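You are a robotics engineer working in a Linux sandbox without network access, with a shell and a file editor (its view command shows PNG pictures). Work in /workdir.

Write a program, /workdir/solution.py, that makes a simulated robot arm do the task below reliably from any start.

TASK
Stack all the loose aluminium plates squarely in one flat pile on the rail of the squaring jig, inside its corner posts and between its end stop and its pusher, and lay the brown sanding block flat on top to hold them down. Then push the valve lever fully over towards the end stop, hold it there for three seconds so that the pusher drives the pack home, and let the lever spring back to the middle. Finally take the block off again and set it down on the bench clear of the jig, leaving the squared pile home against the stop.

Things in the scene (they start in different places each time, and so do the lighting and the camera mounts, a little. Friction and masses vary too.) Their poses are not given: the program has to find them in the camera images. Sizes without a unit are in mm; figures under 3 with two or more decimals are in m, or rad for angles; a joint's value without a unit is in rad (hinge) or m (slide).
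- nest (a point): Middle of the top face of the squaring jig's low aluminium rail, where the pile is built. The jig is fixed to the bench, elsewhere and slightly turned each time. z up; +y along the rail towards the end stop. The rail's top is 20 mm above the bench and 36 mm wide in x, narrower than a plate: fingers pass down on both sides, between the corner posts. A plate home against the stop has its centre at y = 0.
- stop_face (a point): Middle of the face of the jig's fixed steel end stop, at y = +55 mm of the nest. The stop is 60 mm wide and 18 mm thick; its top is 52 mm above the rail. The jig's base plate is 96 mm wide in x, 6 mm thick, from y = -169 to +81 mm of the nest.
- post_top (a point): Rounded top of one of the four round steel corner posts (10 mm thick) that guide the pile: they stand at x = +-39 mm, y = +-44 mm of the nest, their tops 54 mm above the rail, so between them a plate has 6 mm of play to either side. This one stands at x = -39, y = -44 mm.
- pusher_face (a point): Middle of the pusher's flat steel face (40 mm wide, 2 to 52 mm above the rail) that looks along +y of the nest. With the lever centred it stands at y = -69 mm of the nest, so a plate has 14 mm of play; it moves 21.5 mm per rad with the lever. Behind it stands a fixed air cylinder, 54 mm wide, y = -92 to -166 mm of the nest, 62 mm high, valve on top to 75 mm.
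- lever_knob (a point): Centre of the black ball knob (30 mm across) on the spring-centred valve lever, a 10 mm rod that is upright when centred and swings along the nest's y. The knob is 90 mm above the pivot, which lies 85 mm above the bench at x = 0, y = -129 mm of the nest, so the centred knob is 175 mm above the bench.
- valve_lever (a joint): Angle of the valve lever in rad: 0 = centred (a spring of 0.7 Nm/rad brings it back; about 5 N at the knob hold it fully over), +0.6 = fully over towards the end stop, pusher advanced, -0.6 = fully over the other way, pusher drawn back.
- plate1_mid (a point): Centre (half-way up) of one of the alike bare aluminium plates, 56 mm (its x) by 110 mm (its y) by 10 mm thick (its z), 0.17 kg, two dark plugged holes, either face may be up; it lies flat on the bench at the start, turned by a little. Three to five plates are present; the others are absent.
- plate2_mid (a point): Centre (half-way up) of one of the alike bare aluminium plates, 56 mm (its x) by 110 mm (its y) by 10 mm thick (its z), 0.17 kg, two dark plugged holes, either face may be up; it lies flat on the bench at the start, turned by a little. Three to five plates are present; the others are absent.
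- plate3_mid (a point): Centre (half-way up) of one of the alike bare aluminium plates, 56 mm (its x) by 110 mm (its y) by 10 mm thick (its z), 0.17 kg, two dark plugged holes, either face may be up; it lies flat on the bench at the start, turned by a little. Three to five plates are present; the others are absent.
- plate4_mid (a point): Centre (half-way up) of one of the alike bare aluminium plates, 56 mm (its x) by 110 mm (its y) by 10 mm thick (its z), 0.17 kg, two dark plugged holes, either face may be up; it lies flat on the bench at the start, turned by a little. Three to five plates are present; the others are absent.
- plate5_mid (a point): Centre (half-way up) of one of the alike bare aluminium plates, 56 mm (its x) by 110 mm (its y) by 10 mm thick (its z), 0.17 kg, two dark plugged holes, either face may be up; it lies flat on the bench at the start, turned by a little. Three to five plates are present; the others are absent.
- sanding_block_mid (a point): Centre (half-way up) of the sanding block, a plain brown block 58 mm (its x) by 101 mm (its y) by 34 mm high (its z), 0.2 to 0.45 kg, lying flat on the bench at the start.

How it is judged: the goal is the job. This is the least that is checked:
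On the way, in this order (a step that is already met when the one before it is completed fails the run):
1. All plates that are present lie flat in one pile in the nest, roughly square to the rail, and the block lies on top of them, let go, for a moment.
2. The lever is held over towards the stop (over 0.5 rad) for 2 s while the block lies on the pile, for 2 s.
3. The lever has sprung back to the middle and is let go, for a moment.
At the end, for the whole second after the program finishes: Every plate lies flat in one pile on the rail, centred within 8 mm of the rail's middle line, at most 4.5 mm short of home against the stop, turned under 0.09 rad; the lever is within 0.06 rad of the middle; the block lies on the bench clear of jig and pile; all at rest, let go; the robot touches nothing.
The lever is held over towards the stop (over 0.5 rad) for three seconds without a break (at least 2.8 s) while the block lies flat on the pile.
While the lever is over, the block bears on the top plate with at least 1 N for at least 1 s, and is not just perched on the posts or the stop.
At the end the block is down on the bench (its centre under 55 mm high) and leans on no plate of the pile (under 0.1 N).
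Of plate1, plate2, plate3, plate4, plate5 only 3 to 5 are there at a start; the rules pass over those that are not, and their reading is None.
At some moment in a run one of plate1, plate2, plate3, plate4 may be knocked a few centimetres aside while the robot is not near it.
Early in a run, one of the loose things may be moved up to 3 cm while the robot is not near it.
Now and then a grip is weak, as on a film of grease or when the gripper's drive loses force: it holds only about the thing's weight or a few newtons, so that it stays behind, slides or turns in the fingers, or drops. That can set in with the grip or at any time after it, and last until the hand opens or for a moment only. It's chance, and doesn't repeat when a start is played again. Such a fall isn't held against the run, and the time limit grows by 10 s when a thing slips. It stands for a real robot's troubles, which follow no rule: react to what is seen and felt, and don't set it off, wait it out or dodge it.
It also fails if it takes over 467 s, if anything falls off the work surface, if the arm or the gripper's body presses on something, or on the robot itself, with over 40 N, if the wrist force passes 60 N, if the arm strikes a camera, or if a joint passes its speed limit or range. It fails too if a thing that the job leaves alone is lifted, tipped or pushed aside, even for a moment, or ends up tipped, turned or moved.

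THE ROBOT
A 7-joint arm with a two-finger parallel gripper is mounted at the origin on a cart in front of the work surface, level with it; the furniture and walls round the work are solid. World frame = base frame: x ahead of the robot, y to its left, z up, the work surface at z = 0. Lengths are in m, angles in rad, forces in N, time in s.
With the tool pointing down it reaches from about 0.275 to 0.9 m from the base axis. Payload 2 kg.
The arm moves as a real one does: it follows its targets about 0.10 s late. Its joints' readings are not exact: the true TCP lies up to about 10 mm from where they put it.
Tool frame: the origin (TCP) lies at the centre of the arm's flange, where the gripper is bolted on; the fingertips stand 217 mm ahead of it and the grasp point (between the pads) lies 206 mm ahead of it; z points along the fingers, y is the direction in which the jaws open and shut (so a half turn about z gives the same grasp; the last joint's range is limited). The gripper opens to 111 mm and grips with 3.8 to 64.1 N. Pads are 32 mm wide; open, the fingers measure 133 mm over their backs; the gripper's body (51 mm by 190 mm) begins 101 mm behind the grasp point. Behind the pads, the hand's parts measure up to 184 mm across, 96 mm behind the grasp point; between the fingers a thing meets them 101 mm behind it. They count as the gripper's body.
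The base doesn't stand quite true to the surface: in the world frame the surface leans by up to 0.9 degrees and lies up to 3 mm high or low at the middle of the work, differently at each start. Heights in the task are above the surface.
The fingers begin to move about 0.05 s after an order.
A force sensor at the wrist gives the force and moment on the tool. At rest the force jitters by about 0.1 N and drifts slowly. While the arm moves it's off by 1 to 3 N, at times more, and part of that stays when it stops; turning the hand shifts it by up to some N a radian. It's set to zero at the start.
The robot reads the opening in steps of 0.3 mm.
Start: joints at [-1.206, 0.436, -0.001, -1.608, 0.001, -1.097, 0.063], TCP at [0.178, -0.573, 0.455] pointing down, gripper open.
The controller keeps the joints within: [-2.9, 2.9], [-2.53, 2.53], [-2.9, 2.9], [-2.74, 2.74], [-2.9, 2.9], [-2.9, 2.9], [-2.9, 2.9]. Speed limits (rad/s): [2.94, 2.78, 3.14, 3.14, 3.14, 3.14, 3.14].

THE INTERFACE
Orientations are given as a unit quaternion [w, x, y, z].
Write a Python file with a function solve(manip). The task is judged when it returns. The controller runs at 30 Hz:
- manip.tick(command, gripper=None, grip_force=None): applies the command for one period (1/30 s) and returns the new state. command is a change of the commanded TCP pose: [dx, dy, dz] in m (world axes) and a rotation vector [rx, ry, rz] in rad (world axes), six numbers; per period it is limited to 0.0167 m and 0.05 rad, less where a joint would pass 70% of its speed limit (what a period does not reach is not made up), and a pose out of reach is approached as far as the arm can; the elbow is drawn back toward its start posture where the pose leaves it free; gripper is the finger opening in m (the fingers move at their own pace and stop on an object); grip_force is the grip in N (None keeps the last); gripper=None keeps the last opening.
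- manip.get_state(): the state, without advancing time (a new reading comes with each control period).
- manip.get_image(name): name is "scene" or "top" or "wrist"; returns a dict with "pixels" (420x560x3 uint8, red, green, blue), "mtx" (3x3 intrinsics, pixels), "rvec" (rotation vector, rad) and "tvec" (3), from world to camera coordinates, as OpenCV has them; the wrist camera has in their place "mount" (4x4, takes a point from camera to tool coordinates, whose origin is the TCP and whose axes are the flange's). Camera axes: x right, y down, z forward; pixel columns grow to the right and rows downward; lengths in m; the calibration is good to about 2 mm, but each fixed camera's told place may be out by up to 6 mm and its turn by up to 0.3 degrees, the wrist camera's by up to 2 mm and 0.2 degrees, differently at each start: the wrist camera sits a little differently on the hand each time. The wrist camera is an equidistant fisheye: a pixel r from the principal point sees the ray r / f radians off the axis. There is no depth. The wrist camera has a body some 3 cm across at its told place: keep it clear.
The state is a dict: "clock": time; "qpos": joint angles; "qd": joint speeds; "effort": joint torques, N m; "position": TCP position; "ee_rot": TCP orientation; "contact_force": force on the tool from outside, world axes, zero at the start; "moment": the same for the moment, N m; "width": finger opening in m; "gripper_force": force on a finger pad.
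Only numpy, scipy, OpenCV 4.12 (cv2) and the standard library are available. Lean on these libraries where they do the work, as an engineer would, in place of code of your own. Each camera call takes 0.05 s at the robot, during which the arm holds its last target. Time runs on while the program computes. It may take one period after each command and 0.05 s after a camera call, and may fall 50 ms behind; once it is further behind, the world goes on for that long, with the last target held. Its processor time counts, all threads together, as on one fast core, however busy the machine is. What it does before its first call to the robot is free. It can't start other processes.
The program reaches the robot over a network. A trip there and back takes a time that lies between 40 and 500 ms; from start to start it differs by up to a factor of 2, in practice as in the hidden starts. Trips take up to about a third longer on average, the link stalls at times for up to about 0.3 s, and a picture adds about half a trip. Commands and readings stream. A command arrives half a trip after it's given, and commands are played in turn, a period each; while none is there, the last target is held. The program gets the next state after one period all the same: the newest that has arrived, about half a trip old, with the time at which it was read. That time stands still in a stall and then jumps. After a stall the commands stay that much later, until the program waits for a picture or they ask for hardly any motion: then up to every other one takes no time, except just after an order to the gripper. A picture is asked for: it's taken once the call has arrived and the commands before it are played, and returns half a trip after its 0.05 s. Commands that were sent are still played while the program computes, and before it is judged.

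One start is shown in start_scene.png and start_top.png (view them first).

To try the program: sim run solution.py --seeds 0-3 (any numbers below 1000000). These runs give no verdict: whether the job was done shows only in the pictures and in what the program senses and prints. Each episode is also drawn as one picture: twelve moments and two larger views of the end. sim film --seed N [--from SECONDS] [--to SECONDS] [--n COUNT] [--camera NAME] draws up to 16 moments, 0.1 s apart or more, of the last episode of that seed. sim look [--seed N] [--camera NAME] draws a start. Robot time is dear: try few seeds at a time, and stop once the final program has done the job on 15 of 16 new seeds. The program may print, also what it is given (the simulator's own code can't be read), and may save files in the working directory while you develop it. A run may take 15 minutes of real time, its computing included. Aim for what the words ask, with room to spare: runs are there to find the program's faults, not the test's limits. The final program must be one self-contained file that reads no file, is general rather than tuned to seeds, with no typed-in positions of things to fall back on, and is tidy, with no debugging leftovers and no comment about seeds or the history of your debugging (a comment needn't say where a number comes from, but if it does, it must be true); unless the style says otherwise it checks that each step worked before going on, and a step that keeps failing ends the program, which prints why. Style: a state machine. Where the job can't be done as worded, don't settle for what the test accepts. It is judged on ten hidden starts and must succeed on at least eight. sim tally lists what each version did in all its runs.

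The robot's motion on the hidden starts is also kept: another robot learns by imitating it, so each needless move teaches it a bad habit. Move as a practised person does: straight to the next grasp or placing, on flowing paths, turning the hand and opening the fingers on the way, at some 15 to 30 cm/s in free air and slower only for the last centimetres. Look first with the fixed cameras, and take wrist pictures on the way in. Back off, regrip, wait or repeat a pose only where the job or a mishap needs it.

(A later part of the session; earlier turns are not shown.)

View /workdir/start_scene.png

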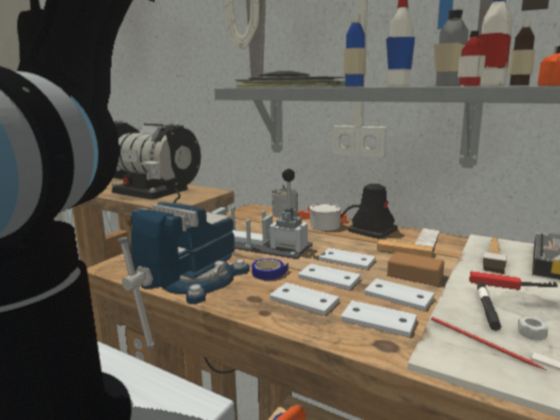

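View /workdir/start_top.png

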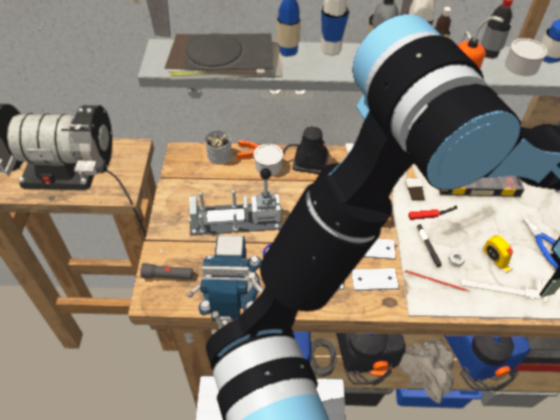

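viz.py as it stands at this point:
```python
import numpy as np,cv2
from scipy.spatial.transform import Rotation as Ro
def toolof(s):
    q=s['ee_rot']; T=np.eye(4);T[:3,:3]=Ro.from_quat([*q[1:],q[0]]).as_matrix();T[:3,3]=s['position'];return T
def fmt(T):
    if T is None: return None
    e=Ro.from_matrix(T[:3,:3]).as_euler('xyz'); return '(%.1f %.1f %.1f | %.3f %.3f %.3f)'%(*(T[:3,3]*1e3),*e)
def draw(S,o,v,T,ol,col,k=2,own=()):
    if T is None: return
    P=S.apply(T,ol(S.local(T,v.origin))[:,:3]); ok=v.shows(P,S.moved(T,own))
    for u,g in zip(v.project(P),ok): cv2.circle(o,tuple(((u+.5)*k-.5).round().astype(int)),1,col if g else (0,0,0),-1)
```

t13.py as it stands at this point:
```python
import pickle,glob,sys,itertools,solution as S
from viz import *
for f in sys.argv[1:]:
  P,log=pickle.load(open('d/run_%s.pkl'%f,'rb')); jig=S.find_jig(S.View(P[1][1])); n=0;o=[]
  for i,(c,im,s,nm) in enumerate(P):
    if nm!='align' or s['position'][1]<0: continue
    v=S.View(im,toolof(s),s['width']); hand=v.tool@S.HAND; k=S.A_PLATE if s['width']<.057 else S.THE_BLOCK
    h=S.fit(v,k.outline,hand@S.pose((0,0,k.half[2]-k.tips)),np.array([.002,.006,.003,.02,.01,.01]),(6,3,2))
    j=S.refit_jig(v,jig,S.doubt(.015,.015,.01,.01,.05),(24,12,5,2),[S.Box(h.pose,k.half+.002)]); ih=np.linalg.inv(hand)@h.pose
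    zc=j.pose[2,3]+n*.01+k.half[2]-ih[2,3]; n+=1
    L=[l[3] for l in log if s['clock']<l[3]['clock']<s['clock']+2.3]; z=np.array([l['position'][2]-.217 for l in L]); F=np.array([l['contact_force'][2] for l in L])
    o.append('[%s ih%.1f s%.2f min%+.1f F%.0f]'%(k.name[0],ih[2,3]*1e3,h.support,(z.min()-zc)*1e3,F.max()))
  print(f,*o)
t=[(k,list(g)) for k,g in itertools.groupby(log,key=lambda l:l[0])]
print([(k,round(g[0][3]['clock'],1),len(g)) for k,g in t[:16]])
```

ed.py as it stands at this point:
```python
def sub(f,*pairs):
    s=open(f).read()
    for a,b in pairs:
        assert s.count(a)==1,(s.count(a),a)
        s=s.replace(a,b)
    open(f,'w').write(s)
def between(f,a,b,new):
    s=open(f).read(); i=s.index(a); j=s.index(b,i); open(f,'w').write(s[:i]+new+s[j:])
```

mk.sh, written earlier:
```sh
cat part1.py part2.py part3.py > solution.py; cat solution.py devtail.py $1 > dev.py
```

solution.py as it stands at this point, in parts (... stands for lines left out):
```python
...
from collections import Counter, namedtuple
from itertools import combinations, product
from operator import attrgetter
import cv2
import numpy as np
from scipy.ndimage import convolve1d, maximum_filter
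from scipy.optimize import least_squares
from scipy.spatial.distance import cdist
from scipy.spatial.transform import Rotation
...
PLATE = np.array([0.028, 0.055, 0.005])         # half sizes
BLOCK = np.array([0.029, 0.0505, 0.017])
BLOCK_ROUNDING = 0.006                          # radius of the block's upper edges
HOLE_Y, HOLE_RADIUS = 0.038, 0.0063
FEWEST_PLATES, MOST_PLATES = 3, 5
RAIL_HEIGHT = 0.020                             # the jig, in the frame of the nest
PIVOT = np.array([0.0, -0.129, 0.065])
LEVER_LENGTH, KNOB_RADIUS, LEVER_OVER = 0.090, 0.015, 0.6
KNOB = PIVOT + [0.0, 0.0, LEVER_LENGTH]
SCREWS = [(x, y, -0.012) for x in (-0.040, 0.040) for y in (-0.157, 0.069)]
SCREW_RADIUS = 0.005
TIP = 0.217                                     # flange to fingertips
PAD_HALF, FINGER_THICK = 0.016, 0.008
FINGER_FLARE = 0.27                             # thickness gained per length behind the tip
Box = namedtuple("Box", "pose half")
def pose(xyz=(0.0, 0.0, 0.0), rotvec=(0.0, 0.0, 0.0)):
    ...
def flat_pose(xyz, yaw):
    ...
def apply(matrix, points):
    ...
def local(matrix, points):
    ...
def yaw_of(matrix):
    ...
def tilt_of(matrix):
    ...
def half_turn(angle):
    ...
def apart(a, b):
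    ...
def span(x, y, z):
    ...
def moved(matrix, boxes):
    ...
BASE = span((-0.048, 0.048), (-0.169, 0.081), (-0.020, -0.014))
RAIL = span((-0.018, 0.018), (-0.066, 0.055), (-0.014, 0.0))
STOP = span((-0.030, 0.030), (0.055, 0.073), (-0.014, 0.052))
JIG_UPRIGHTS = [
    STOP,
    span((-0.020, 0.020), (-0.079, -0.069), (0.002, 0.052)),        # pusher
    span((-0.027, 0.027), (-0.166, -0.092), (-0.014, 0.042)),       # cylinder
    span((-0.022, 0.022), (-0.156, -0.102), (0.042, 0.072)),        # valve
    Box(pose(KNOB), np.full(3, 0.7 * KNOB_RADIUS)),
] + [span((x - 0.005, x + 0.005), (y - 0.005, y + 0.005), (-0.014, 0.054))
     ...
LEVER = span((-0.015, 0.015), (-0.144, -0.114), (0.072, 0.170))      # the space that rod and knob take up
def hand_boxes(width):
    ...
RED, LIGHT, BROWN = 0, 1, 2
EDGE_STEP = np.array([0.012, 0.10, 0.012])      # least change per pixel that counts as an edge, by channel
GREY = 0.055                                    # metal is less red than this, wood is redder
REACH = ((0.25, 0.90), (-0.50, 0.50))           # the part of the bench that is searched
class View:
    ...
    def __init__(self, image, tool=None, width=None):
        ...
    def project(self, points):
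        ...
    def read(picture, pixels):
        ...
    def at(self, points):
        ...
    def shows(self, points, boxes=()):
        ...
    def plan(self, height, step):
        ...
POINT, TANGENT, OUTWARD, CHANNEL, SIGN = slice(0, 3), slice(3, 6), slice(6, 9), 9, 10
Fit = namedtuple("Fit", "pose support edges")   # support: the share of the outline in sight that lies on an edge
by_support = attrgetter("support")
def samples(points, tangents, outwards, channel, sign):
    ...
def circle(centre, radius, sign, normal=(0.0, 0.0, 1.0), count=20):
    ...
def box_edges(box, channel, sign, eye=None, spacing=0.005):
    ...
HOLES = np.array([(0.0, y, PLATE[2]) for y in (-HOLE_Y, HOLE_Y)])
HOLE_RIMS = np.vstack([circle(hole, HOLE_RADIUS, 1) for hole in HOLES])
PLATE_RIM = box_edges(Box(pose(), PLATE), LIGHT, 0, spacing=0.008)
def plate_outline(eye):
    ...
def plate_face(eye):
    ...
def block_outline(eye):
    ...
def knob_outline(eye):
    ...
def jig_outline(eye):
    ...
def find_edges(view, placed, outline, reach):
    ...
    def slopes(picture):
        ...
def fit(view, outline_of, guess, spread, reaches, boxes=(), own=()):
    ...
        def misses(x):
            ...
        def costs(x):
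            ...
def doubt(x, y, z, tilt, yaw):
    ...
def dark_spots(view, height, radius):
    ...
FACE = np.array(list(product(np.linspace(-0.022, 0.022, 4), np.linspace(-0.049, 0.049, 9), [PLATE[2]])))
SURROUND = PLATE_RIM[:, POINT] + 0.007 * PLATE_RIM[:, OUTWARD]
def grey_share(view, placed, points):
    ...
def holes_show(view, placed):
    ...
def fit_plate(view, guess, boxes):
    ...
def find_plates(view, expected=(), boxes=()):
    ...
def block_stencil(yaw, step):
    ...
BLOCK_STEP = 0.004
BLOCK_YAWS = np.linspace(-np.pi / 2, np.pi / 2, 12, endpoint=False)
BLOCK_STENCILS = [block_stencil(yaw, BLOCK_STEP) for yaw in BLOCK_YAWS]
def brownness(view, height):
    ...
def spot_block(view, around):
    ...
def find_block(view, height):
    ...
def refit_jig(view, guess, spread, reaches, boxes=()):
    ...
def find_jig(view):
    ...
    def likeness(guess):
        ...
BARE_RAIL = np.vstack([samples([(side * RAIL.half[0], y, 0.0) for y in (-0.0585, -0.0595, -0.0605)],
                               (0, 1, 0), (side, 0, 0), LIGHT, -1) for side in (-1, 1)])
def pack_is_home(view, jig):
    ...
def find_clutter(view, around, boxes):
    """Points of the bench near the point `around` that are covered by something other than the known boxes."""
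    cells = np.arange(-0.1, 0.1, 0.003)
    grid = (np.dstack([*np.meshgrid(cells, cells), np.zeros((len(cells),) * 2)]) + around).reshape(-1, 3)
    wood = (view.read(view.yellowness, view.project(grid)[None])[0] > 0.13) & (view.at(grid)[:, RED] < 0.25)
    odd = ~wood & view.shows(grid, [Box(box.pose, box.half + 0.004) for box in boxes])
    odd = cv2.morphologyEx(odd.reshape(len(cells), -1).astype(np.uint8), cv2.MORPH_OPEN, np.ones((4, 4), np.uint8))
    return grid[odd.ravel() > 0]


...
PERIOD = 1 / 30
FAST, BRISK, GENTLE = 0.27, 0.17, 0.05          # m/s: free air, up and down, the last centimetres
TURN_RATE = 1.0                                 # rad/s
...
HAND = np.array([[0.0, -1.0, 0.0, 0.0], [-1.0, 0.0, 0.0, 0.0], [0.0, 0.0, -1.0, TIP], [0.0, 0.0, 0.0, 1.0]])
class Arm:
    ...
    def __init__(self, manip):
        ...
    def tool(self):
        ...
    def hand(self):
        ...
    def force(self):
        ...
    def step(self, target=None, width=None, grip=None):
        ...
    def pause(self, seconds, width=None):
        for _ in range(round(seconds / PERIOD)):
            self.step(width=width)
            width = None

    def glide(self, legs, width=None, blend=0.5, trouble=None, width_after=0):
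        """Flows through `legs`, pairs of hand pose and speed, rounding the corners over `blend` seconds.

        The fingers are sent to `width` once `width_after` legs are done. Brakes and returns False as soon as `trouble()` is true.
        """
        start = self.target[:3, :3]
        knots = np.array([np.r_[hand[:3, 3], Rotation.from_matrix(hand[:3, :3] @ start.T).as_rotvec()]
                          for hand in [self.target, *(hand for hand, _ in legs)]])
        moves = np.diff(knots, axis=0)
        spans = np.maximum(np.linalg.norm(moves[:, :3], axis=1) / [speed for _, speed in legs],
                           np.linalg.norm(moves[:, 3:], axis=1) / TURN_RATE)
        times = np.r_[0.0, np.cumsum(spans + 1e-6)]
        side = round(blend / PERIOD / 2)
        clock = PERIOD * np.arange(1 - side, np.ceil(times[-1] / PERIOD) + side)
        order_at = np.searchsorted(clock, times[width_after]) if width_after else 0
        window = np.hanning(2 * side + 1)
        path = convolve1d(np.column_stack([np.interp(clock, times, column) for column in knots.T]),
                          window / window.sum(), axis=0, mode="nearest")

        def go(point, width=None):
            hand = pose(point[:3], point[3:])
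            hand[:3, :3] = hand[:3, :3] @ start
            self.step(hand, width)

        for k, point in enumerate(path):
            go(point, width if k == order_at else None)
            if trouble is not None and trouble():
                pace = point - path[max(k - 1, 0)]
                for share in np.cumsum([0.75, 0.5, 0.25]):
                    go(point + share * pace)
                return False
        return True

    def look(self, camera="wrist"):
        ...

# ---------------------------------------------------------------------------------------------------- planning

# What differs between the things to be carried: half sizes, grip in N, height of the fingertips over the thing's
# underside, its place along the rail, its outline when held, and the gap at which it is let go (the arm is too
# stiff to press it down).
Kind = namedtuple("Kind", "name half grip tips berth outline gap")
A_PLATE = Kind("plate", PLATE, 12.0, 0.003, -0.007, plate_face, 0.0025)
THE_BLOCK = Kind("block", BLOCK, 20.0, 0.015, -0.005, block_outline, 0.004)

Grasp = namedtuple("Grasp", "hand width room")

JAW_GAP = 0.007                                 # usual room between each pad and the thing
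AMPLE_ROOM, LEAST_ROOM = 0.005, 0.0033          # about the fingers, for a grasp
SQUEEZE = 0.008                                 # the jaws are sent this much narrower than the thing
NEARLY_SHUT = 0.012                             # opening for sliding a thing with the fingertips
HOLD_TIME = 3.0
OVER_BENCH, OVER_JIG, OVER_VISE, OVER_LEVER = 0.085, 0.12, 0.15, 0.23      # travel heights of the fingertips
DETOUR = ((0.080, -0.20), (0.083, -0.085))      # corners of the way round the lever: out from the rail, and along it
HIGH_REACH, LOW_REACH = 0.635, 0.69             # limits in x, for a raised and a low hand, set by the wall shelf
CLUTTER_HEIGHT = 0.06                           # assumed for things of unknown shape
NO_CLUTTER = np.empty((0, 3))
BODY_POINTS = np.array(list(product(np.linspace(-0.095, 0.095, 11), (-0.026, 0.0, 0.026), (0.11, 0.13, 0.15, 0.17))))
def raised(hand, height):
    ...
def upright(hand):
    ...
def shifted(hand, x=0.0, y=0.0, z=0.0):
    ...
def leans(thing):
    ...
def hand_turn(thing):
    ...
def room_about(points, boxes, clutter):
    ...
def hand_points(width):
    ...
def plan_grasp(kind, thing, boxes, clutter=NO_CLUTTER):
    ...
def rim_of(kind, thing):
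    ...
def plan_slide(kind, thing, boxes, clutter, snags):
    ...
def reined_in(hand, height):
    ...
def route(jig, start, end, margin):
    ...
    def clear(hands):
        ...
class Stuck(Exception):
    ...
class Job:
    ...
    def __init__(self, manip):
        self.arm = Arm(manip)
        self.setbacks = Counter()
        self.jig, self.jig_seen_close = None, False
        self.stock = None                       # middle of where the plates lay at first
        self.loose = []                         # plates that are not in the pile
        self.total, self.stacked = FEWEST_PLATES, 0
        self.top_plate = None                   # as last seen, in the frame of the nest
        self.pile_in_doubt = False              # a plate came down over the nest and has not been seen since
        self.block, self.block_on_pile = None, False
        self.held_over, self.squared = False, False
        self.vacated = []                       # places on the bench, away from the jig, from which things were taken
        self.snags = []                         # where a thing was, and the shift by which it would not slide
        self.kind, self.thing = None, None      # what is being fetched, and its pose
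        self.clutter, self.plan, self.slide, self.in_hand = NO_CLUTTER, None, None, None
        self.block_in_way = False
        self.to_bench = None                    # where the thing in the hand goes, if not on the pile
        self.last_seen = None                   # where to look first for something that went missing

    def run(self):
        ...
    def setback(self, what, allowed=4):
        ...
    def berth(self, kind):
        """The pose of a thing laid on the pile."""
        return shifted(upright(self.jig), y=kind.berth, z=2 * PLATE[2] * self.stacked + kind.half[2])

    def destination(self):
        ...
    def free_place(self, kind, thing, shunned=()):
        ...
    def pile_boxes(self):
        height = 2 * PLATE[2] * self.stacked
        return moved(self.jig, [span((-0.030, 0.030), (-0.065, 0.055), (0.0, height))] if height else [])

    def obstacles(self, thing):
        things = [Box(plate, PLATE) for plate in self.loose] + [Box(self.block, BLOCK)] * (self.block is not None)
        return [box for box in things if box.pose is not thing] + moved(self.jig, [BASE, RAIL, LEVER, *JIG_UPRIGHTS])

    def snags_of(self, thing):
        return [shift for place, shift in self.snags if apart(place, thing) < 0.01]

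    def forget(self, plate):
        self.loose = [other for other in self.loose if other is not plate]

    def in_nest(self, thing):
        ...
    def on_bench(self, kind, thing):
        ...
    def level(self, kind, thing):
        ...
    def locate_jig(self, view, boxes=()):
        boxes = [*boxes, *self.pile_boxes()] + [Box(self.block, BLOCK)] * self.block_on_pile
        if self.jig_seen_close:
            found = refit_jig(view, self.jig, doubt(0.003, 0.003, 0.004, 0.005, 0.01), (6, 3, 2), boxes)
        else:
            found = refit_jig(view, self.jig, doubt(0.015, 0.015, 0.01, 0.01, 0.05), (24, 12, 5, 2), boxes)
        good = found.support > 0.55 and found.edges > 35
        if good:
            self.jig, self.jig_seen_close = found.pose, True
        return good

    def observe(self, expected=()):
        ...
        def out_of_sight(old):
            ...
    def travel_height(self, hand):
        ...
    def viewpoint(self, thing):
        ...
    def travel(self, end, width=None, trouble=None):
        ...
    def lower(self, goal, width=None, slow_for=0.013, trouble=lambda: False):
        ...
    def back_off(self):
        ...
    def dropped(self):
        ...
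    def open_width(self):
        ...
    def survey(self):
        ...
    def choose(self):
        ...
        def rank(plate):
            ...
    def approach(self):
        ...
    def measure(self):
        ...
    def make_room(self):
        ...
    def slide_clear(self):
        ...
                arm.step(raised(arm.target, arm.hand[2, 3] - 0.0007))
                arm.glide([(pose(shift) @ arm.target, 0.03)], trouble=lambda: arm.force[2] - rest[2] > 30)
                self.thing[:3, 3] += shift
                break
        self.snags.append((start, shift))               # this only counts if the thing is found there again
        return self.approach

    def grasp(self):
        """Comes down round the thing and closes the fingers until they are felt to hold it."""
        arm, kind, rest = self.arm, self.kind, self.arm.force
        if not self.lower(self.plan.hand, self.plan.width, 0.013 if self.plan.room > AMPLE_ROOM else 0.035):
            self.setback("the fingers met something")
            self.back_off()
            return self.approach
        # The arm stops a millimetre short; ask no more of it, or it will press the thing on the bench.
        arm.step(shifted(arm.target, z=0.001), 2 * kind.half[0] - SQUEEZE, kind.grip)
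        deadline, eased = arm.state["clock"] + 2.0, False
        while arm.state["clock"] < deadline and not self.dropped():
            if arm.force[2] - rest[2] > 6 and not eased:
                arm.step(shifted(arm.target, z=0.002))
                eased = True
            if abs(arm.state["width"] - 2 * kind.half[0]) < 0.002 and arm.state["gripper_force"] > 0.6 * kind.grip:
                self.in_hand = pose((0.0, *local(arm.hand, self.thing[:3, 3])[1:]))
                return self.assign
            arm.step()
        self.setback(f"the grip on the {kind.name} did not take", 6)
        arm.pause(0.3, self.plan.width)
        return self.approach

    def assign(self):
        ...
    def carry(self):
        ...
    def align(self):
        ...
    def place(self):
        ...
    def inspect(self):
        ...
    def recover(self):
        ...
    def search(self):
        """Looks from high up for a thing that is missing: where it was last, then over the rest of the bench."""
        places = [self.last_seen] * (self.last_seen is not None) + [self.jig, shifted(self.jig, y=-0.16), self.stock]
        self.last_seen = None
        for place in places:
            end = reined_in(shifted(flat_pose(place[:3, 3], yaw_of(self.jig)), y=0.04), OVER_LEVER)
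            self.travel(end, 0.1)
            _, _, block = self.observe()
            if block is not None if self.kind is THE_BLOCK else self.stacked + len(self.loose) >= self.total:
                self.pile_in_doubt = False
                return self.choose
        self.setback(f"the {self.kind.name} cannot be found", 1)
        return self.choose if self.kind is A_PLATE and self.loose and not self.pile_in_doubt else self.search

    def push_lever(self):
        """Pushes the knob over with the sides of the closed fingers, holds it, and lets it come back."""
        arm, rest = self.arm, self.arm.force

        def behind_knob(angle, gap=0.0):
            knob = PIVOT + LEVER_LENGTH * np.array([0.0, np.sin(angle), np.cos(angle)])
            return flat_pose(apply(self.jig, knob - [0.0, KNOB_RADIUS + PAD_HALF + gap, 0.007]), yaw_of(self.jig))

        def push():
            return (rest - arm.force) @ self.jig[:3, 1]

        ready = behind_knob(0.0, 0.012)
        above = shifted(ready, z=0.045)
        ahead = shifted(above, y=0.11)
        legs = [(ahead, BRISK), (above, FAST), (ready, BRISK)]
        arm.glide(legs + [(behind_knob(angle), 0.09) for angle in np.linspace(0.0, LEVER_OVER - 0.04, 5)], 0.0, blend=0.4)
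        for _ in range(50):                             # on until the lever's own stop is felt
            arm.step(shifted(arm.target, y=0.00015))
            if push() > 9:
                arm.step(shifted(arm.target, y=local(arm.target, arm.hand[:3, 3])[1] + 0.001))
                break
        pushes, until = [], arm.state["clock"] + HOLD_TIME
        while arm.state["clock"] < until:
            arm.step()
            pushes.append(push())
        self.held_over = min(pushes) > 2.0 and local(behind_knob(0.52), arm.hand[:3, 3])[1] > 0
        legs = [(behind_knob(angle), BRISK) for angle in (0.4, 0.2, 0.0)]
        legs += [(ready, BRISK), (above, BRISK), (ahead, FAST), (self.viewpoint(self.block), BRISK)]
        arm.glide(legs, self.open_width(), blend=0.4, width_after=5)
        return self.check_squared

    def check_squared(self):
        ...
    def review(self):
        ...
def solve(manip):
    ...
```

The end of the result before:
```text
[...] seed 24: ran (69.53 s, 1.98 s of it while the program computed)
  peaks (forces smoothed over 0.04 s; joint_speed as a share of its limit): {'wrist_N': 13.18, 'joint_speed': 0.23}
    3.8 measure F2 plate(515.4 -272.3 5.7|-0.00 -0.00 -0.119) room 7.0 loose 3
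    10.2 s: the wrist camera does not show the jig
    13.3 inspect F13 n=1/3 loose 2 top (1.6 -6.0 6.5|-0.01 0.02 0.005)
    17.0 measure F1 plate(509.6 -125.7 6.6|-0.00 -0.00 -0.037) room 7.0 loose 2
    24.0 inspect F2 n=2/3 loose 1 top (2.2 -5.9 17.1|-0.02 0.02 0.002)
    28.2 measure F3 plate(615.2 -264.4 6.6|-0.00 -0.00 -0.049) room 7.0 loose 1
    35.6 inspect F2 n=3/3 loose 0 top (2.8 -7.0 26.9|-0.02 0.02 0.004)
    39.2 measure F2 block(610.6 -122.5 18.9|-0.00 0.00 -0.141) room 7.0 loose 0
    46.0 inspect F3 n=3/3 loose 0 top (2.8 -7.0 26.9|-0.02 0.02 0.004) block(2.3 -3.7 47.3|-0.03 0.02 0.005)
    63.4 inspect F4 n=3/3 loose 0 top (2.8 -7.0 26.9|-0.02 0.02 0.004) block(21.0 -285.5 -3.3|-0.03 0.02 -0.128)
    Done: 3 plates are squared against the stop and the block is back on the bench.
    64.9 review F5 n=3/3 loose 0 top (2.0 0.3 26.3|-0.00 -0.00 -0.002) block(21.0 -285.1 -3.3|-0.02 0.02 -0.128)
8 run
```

```bash
cd /workdir; ls -t d | head -8 > last.txt; cat > t15.py <<'E'
import pickle,solution as S
from viz import *
out=[]
for f in open('last.txt').read().split():
    P,log=pickle.load(open('d/'+f,'rb')); al=[p for p in P if p[3]=='align']
    jig=S.find_jig(S.View(P[1][1])); c,im,s,nm=al[0]; v=S.View(im,toolof(s),s['width']); hand=v.tool@S.HAND
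    r=S.refit_jig(v,jig,S.doubt(.015,.015,.01,.01,.05),(24,12,5,2),[S.Box(hand@S.pose((0,0,.001)),S.PLATE+.002)])
    print(f,fmt(jig),fmt(r.pose),r[1:],'dur %.0f'%log[-1][3]['clock'])
    if al[1][2]['clock']-s['clock']<4:
        o=cv2.resize(im['pixels'][...,::-1],None,fx=2,fy=2); draw(S,o,v,r.pose,S.jig_outline,(0,0,255)); draw(S,o,v,jig,S.jig_outline,(0,255,0)); out.append(o)
    for c,im,s,nm in P:
        if nm=='measure' and 57<s['clock']<58.2 and s['position'][0]<.38:
            v=S.View(im,toolof(s),s['width']); p=S.find_plates(v)[0]; cl=S.find_clutter(v,S.apply(p,(0,0,-.005)),[S.Box(p,S.PLATE)]); o=cv2.resize(im['pixels'][...,::-1],None,fx=2,fy=2)
            for u in v.project(cl): cv2.circle(o,tuple((u*2).astype(int)),2,(0,0,255),-1)
            out.append(o)
cv2.imwrite('m.png',np.hstack(out))
E
python3 t15.py; python3 t13.py $(sed 's/run_//;s/.pkl//' last.txt) | cut -c1-220 | head -8
```

View /workdir/m.png

```text
run_5770_1781.pkl (577.0 178.2 19.7 | 0.002 -0.000 0.005) (592.6 178.6 24.3 | 0.004 -0.035 -0.012) (np.float64(0.5495495495495496), np.int64(61)) dur 67
run_6084_1836.pkl (608.4 183.6 19.9 | 0.000 0.001 -0.110) (605.6 174.3 22.2 | 0.001 -0.000 -0.134) (np.float64(0.8947368421052632), np.int64(102)) dur 81
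run_5979_1727.pkl (597.9 172.7 19.9 | -0.000 0.001 -0.108) (602.1 178.8 27.6 | 0.009 -0.020 -0.125) (np.float64(0.9897959183673469), np.int64(97)) dur 79
run_5744_1902.pkl (574.4 190.3 19.9 | -0.000 0.001 -0.012) (582.3 192.8 19.8 | 0.006 -0.007 -0.021) (np.float64(0.8938053097345132), np.int64(101)) dur 66
run_5954_1593.pkl (595.4 159.3 19.6 | 0.002 0.000 -0.037) (608.3 153.1 27.0 | 0.020 -0.016 -0.052) (np.float64(0.8727272727272727), np.int64(96)) dur 102
run_5791_1679.pkl (579.1 167.9 19.9 | -0.001 0.001 0.020) (587.7 169.5 24.1 | 0.002 -0.025 -0.002) (np.float64(0.956140350877193), np.int64(109)) dur 70
run_5878_2009.pkl (587.8 201.0 19.7 | 0.002 0.000 -0.132) (595.5 189.8 23.4 | -0.003 -0.001 -0.148) (np.float64(0.8070175438596491), np.int64(92)) dur 69
run_5838_1877.pkl (583.8 187.7 19.6 | 0.001 -0.000 -0.126) (591.9 180.5 27.2 | 0.014 -0.025 -0.139) (np.float64(0.8839285714285714), np.int64(99)) dur 76
5770_1781 [p ih0.9 s0.94 min+91.4 F-1] [p ih1.2 s0.92 min-6.7 F13] [p ih1.2 s0.95 min-4.9 F0] [p ih0.6 s1.00 min-5.3 F0] [b ih1.8 s0.76 min-3.6 F1]
6084_1836 [p ih0.8 s0.98 min+3.1 F1] [p ih0.3 s0.96 min+3.5 F1] [p ih2.1 s0.98 min+3.4 F0] [p ih1.2 s0.95 min+3.3 F0] [b ih-0.4 s0.75 min+4.7 F0]
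5979_1727 [p ih0.4 s0.94 min+3.6 F0] [p ih0.9 s0.96 min+3.9 F2] [p ih0.5 s0.96 min+3.9 F-0] [p ih0.6 s0.98 min+3.9 F0] [b ih-0.1 s0.78 min+4.9 F0]
5744_1902 [p ih1.5 s1.00 min+2.8 F0] [p ih1.0 s0.94 min+3.1 F1] [p ih0.9 s0.95 min+2.9 F1] [b ih1.4 s0.78 min+4.6 F2]
5954_1593 [p ih-0.0 s0.97 min+3.4 F0] [p ih0.4 s0.98 min+6.0 F1] [p ih1.1 s0.98 min+6.0 F0] [p ih-0.0 s0.96 min+6.1 F1] [p ih1.1 s0.96 min+5.6 F0] [b ih1.4 s0.80 min+6.5 F0]
5791_1679 [p ih1.0 s0.93 min+3.9 F0] [p ih1.7 s0.93 min+3.3 F1] [p ih0.6 s0.96 min+3.5 F1] [b ih1.3 s0.77 min+4.9 F2]
5878_2009 [p ih0.9 s0.96 min+3.5 F2] [p ih2.1 s0.89 min+3.4 F1] [p ih1.0 s1.00 min+3.3 F1] [b ih-7.8 s0.81 min+4.9 F2]
5838_1877 [p ih0.8 s0.94 min+3.8 F0] [p ih0.2 s0.91 min+3.5 F0] [p ih1.0 s0.95 min+3.7 F0] [p ih0.8 s0.95 min+3.8 F0] [b ih1.5 s0.77 min+4.8 F0]
```

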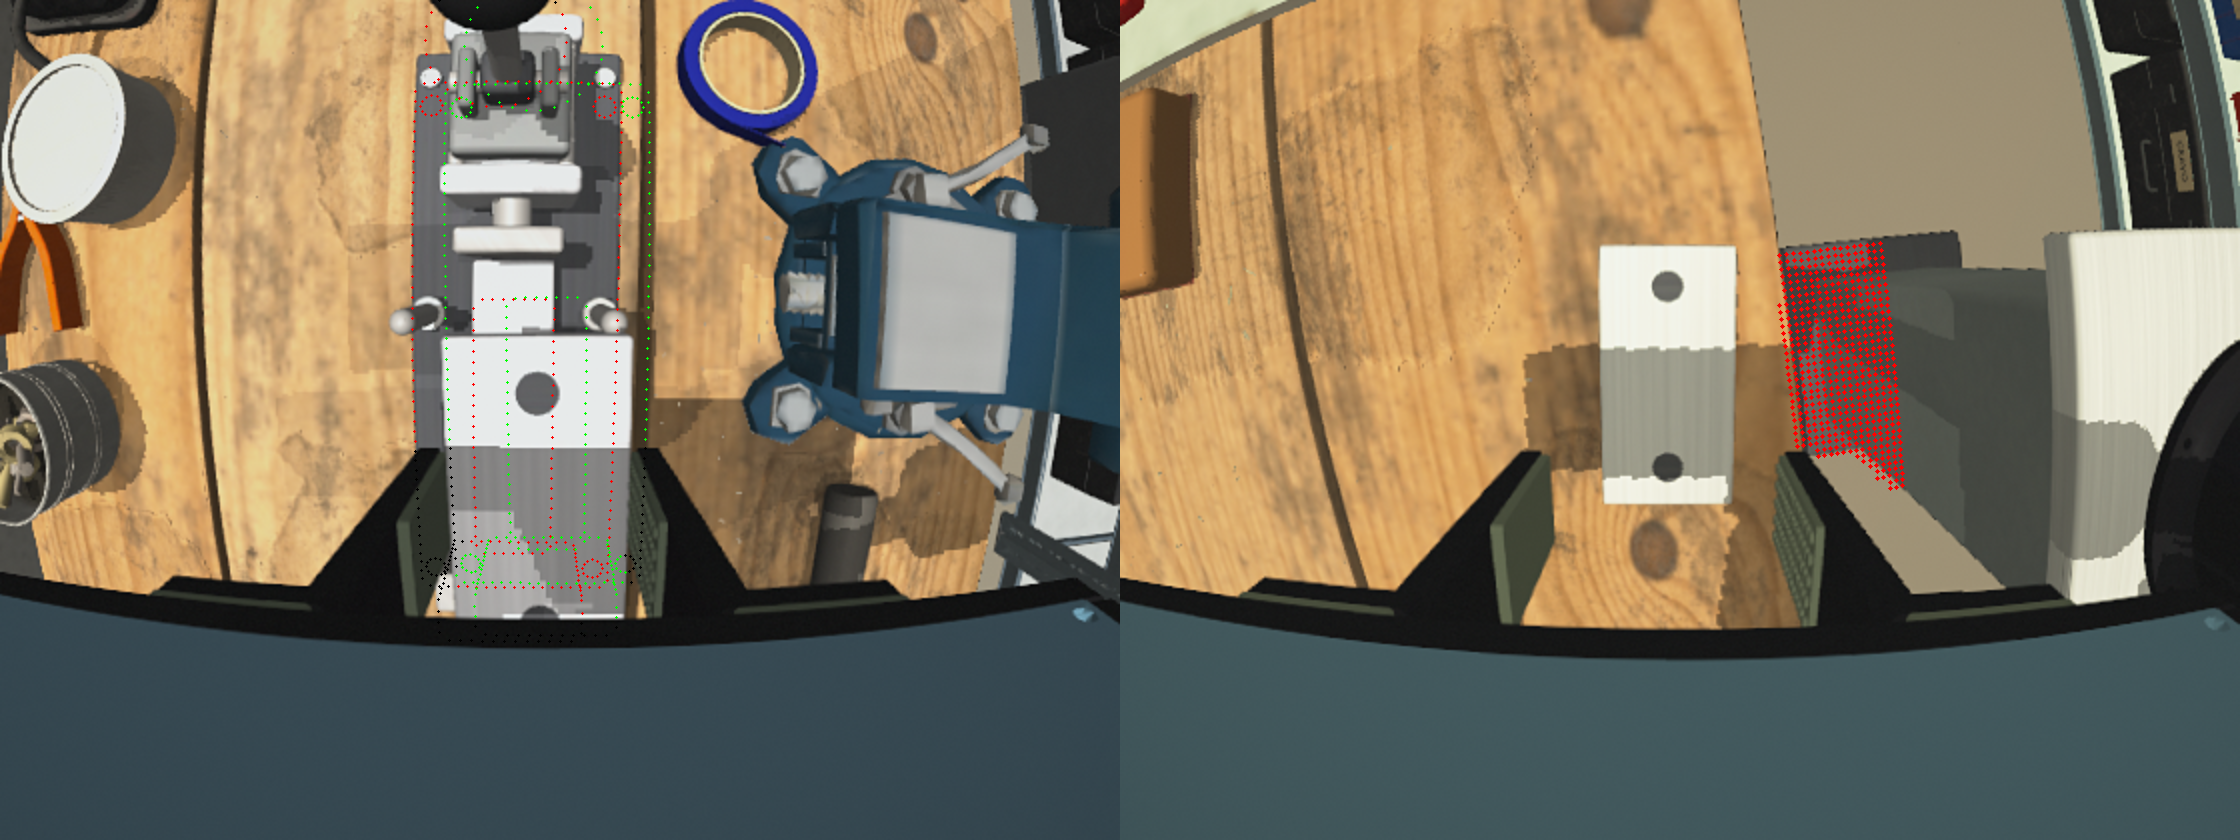

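```bash
cd /workdir; python3 - <<'E'
from ed import *
between('part1.py',"    odd = ~wood & view","    return grid[odd",'''    bare = view.shows(grid, [Box(box.pose, box.half + 0.004) for box in boxes]).reshape(len(cells), -1)
    wood = wood.reshape(bare.shape) & bare
    on_bench = np.cumsum(wood.sum(axis=0) > 0.3 * bare.sum(axis=0)) > 1     # the bench's front edge is no obstacle
    odd = cv2.morphologyEx((bare & ~wood & on_bench).astype(np.uint8), cv2.MORPH_OPEN, np.ones((4, 4), np.uint8))
''')
sub('part3.py',
("""            found = refit_jig(view, self.jig, doubt(0.015, 0.015, 0.01, 0.01, 0.05), (24, 12, 5, 2), boxes)
        good = found.support > 0.55 and found.edges > 35
""","""            roughly = doubt(0.015, 0.015, 0.01, 0.01, 0.05)
            across = refit_jig(view, self.jig, roughly, (24, 12), boxes).pose
            found = max((refit_jig(view, shifted(upright(across), y=along), roughly, (8, 4, 2), boxes)
                         for along in np.arange(-0.021, 0.022, 0.007)), key=by_support)
        good = found.support > 0.7 and found.edges > 50
"""),
("        return shifted(upright(self.jig), y=kind.berth, z=2 * PLATE[2] * self.stacked + kind.half[2])","        return upright(shifted(self.jig, y=kind.berth, z=2 * PLATE[2] * self.stacked + kind.half[2]))"),
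("plate_face, 0.0025)","plate_face, 0.002)"),("block_outline, 0.004)","block_outline, 0.0035)"),
("""        legs = [(ahead, BRISK), (above, FAST), (ready, BRISK)]
        arm.glide(legs + [(behind_knob(angle), 0.09) for angle in np.linspace(0.0, LEVER_OVER - 0.04, 5)], 0.0, blend=0.4)
""","""        stroke = [(behind_knob(angle), 0.09) for angle in np.linspace(0.0, LEVER_OVER - 0.04, 5)]
        arm.glide([(ahead, BRISK), (above, FAST), (ready, BRISK), *stroke], 0.0, blend=0.4)
"""),
("""    def snags_of(self, thing):
""","""    def snags_of(self, thing):
"""),
("# where a thing was, and the shift by which it would not slide","# where a thing was hemmed in, and the shift that was tried, if any"),
("""    def grasp(self):
        \"\"\"Comes down""","""    def grasp(self):
        \"\"\"Comes down"""),
("""            if block is not None if self.kind is THE_BLOCK else self.stacked + len(self.loose) >= self.total:
""","""            all_plates = self.stacked + len(self.loose) >= self.total
            if all_plates if self.kind is A_PLATE else block is not None:
"""),
)
sub('part2.py',("        The fingers are sent to `width` once `width_after` legs are done. Brakes and returns False as soon as `trouble()` is true.","        The fingers are sent to `width` once `width_after` legs are done.\n        Brakes and returns False as soon as `trouble()` is true."))
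E
sh mk.sh; awk 'length>120{print FILENAME": "FNR": "length}' solution.py; wc -l solution.py; cat > t16.py <<'E'
import pickle,glob,time,solution as S
from viz import *
rng=np.random.default_rng(0)
class J(S.Job):
    def __init__(s,jig): s.jig=jig;s.jig_seen_close=False;s.stacked=0;s.block_on_pile=False;s.block=None
for f in sorted(glob.glob('d/run_[0-9]*')):
    P,log=pickle.load(open(f,'rb')); al=[p for p in P if p[3]=='align']
    jig=S.find_jig(S.View(P[1][1])); c,im,s,nm=al[0]; v=S.View(im,toolof(s),s['width']); hand=v.tool@S.HAND; R=[];t=time.time()
    for k in range(6):
        j=J(S.shifted(jig,*(rng.uniform(-.008,.008,2)*(k>0)))); ok=j.locate_jig(v,[S.Box(hand@S.pose((0,0,.001)),S.PLATE+.002)]); R.append(j.jig[:3,3] if ok else [np.nan]*3)
    dt=(time.time()-t)/6; rooms=[]
    for c,im,s,nm in P:
        if nm=='measure' and s['position'][1]<-.03:
            v=S.View(im,toolof(s),s['width']); pl=S.find_plates(v); b=S.find_block(v,.017); bx=[S.Box(p,S.PLATE) for p in pl]+([S.Box(b,S.BLOCK)] if b is not None else [])
            t=min(bx,key=lambda p:S.apart(p.pose,v.tool)); cl=S.find_clutter(v,S.apply(t.pose,(0,0,-t.half[2])),bx); rooms.append(min(99,1e3*S.room_about(S.apply(t.pose,S.hand_points(.07)),[],cl)))
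    print(f,(np.ptp(R,axis=0)*1e3).round(1),'%.2fs'%dt,'min room %.0f'%min(rooms))
E
OMP_NUM_THREADS=1 python3 t16.py
```

```bash
cd /workdir; sim run dev.py --seeds 20-21 | grep "seed\|peaks\| s: \|Done\|review\|F[0-9][0-9]" | cut -c1-150
```

```text
1178 solution.py
d/run_5722_1577.pkl [0. 0. 0.] 0.12s min room 47
d/run_5744_1902.pkl [0.  0.  0.2] 0.11s min room 51
d/run_5770_1781.pkl [0.  0.1 0.2] 0.11s min room 41
d/run_5791_1679.pkl [0. 0. 0.] 0.12s min room 50
d/run_5812_1948.pkl [0. 0. 0.] 0.11s min room 0
d/run_5820_1995.pkl [0.  0.  0.1] 0.11s min room 48
d/run_5838_1513.pkl [0.  0.1 0.2] 0.11s min room 42
d/run_5838_1877.pkl [0. 0. 0.] 0.11s min room 48
d/run_5877_1644.pkl [0.  0.  0.1] 0.11s min room 45
d/run_5877_1645.pkl [0. 0. 0.] 0.11s min room 47
d/run_5878_2009.pkl [0.  0.2 0.4] 0.11s min room 47
d/run_5923_1477.pkl [0.  0.  0.1] 0.11s min room 44
d/run_5928_1672.pkl [0.  0.  0.1] 0.11s min room 48
d/run_5932_1910.pkl [0.  0.  0.1] 0.12s min room 43
d/run_5932_1911.pkl [0.  0.  0.1] 0.11s min room 42
d/run_5954_1593.pkl [0.  0.  0.1] 0.12s min room 0
d/run_5962_1713.pkl [0. 0. 0.] 0.11s min room 53
d/run_5967_1843.pkl [0.  0.  0.1] 0.11s min room 45
d/run_5971_1612.pkl [0. 0. 0.] 0.11s min room 45
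d/run_5973_1763.pkl [0. 0. 0.] 0.11s min room 50
d/run_5974_1763.pkl [0.  0.1 0.2] 0.12s min room 49
d/run_5979_1727.pkl [0. 0. 0.] 0.11s min room 49
d/run_5993_1938.pkl [0.  0.1 0.1] 0.11s min room 41
d/run_5994_1939.pkl [0. 0. 0.] 0.12s min room 41
d/run_6008_1599.pkl [0. 0. 0.] 0.11s min room 41
Traceback (most recent call last):
  File "/workdir/t16.py", line 16, in <module>
    print(f,(np.ptp(R,axis=0)*1e3).round(1),'%.2fs'%dt,'min room %.0f'%min(rooms))
                                                                       ~~~^^^^^^^
ValueError: min() iterable argument is empty
```

```text
seed 20: ran (68.18 s, 1.72 s of it while the program computed)
  peaks (forces smoothed over 0.04 s; joint_speed as a share of its limit): {'wrist_N': 15.41, 'joint_speed': 0.23}
    27.9 s: the plate slipped from the fingers
    47.3 push_lever F16 
    Done: 3 plates are squared against the stop and the block is back on the bench.
    63.8 review F4 n=3/3 loose 0 top (1.2 -0.5 25.1|0.00 0.00 0.001) block(28.2 -290.1 -4.2|-0.01 0.03 -0.119)
seed 21: ran (76.13 s, 2.05 s of it while the program computed)
  peaks (forces smoothed over 0.04 s; joint_speed as a share of its limit): {'wrist_N': 14.37, 'joint_speed': 0.24}
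    54.7 push_lever F15 
    Done: 4 plates are squared against the stop and the block is back on the bench.
    71.6 review F4 n=4/4 loose 0 top (1.2 -0.9 34.7|-0.00 -0.00 0.000) block(44.0 -294.9 -2.8|-0.01 0.00 0.171)
seed 20 drawn, picture: /workdir/pics/film_44_20.png
seed 21 drawn, picture: /workdir/pics/film_44_21.png
```

```bash
cd /workdir; python3 - <<'E'
from ed import *
between('part1.py',"    wood = (view.read(view.yellowness","    odd = cv2.morph",'''    bare, red, yellow = (values.reshape(len(cells), -1) for values in (
        view.shows(grid, [Box(box.pose, box.half + 0.004) for box in boxes]),
        view.at(grid)[:, RED], view.read(view.yellowness, view.project(grid)[None])))
    wood = (yellow > 0.13) & (red < 0.25)
    # What lies before the bench's front edge is no obstacle.
    on_bench = np.cumsum(np.sum(bare & wood & (red > GREY), axis=0) > 0.3 * bare.sum(axis=0)) > 3
''')
E
sh mk.sh; sed -i 's/min(rooms))/min(rooms+[99]))/; s/range(6)/range(1)/' t16.py; python3 t16.py | awk '{print $1,$NF}' | tr '\n' ' '; echo; sed -n 1,60p solution.py; sim run solution.py --seeds 100-107 | grep -v "printed"
```

```text
d/run_5722_1577.pkl 47 d/run_5744_1902.pkl 51 d/run_5770_1781.pkl 41 d/run_5791_1678.pkl 50 d/run_5791_1679.pkl 50 d/run_5812_1948.pkl 0 d/run_5820_1995.pkl 48 d/run_5838_1513.pkl 42 d/run_5838_1877.pkl 48 d/run_5877_1644.pkl 45 d/run_5877_1645.pkl 47 d/run_5878_2009.pkl 47 d/run_5923_1477.pkl 44 d/run_5928_1672.pkl 48 d/run_5932_1910.pkl 43 d/run_5932_1911.pkl 42 d/run_5954_1593.pkl 47 d/run_5962_1713.pkl 53 d/run_5967_1843.pkl 45 d/run_5971_1612.pkl 45 d/run_5973_1763.pkl 50 d/run_5974_1763.pkl 49 d/run_5979_1727.pkl 49 d/run_5993_1938.pkl 41 d/run_5994_1939.pkl 41 d/run_6008_1599.pkl 41 d/run_6009_1599.pkl 99 d/run_6053_1598.pkl 45 d/run_6075_1638.pkl 53 d/run_6084_1836.pkl 47 d/run_6090_1906.pkl 57 
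"""Stack the plates in the squaring jig, weight them with the block, work the valve lever, clear the block.

The fixed cameras give a first layout; every grasp and placing is then measured with the wrist camera by fitting
the known shapes to the picture. Poses are 4x4 matrices in the world frame, lengths in m, angles in rad.
"""
from collections import Counter, namedtuple
from itertools import combinations, product
from operator import attrgetter

import cv2
import numpy as np
from scipy.ndimage import convolve1d, maximum_filter
from scipy.optimize import least_squares
from scipy.spatial.distance import cdist
from scipy.spatial.transform import Rotation

cv2.setNumThreads(1)

# ---------------------------------------------------------------------------------------------------- shapes

PLATE = np.array([0.028, 0.055, 0.005])         # half sizes
BLOCK = np.array([0.029, 0.0505, 0.017])
BLOCK_ROUNDING = 0.006                          # radius of the block's upper edges
HOLE_Y, HOLE_RADIUS = 0.038, 0.0063
FEWEST_PLATES, MOST_PLATES = 3, 5

RAIL_HEIGHT = 0.020                             # the jig, in the frame of the nest
PIVOT = np.array([0.0, -0.129, 0.065])
LEVER_LENGTH, KNOB_RADIUS, LEVER_OVER = 0.090, 0.015, 0.6
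KNOB = PIVOT + [0.0, 0.0, LEVER_LENGTH]
SCREWS = [(x, y, -0.012) for x in (-0.040, 0.040) for y in (-0.157, 0.069)]
SCREW_RADIUS = 0.005

TIP = 0.217                                     # flange to fingertips
PAD_HALF, FINGER_THICK = 0.016, 0.008
FINGER_FLARE = 0.27                             # thickness gained per length behind the tip

Box = namedtuple("Box", "pose half")


def pose(xyz=(0.0, 0.0, 0.0), rotvec=(0.0, 0.0, 0.0)):
    matrix = np.eye(4)
    matrix[:3, :3] = cv2.Rodrigues(np.array(rotvec, float))[0]
    matrix[:3, 3] = xyz
    return matrix


def flat_pose(xyz, yaw):
    return pose(xyz, (0.0, 0.0, yaw))


def apply(matrix, points):
    return np.asarray(points) @ matrix[:3, :3].T + matrix[:3, 3]


def local(matrix, points):
    return (np.asarray(points) - matrix[:3, 3]) @ matrix[:3, :3]


def yaw_of(matrix):
seed 100: ran (83.67 s, 1.97 s of it while the program computed)
  peaks (forces smoothed over 0.04 s; joint_speed as a share of its limit): {'wrist_N': 16.73, 'joint_speed': 0.24}
    30.0 s: the plate slipped from the fingers
    Done: 4 plates are squared against the stop and the block is back on the bench.
seed 101: ran (73.88 s, 2.28 s of it while the program computed)
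  peaks (forces smoothed over 0.04 s; joint_speed as a share of its limit): {'wrist_N': 14.24, 'joint_speed': 0.2}
    Done: 4 plates are squared against the stop and the block is back on the bench.
seed 102: ran (96.99 s, 2.33 s of it while the program computed)
  peaks (forces smoothed over 0.04 s; joint_speed as a share of its limit): {'wrist_N': 13.14, 'joint_speed': 0.22}
    41.9 s: the plate slipped from the fingers
    Done: 5 plates are squared against the stop and the block is back on the bench.
seed 103: ran (75.27 s, 1.62 s of it while the program computed)
  peaks (forces smoothed over 0.04 s; joint_speed as a share of its limit): {'wrist_N': 16.7, 'joint_speed': 0.2}
    Done: 4 plates are squared against the stop and the block is back on the bench.
seed 104: ran (80.78 s, 2.21 s of it while the program computed)
  peaks (forces smoothed over 0.04 s; joint_speed as a share of its limit): {'wrist_N': 14.07, 'joint_speed': 0.24}
    6.3 s: the plate slipped from the fingers
    31.1 s: the plate slipped from the fingers
    Done: 4 plates are squared against the stop and the block is back on the bench.
seed 105: ran (72.37 s, 1.38 s of it while the program computed)
  peaks (forces smoothed over 0.04 s; joint_speed as a share of its limit): {'wrist_N': 12.95, 'joint_speed': 0.21}
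    Done: 4 plates are squared against the stop and the block is back on the bench.
seed 106: ran (67.88 s, 1.65 s of it while the program computed)
  peaks (forces smoothed over 0.04 s; joint_speed as a share of its limit): {'wrist_N': 14.12, 'joint_speed': 0.21}
    Done: 3 plates are squared against the stop and the block is back on the bench.
seed 107: ran (67.64 s, 1.61 s of it while the program computed)
  peaks (forces smoothed over 0.04 s; joint_speed as a share of its limit): {'wrist_N': 13.48, 'joint_speed': 0.23}
    27.6 s: the plate slipped from the fingers
    Done: 3 plates are squared against the stop and the block is back on the bench.
seed 100 drawn, picture: /workdir/pics/film_52_100.png
seed 101 drawn, picture: /workdir/pics/film_52_101.png
seed 102 drawn, picture: /workdir/pics/film_52_102.png
seed 103 drawn, picture: /workdir/pics/film_52_103.png
seed 104 drawn, picture: /workdir/pics/film_52_104.png
seed 105 drawn, picture: /workdir/pics/film_52_105.png
seed 106 drawn, picture: /workdir/pics/film_52_106.png
seed 107 drawn, picture: /workdir/pics/film_52_107.png
8 run
```

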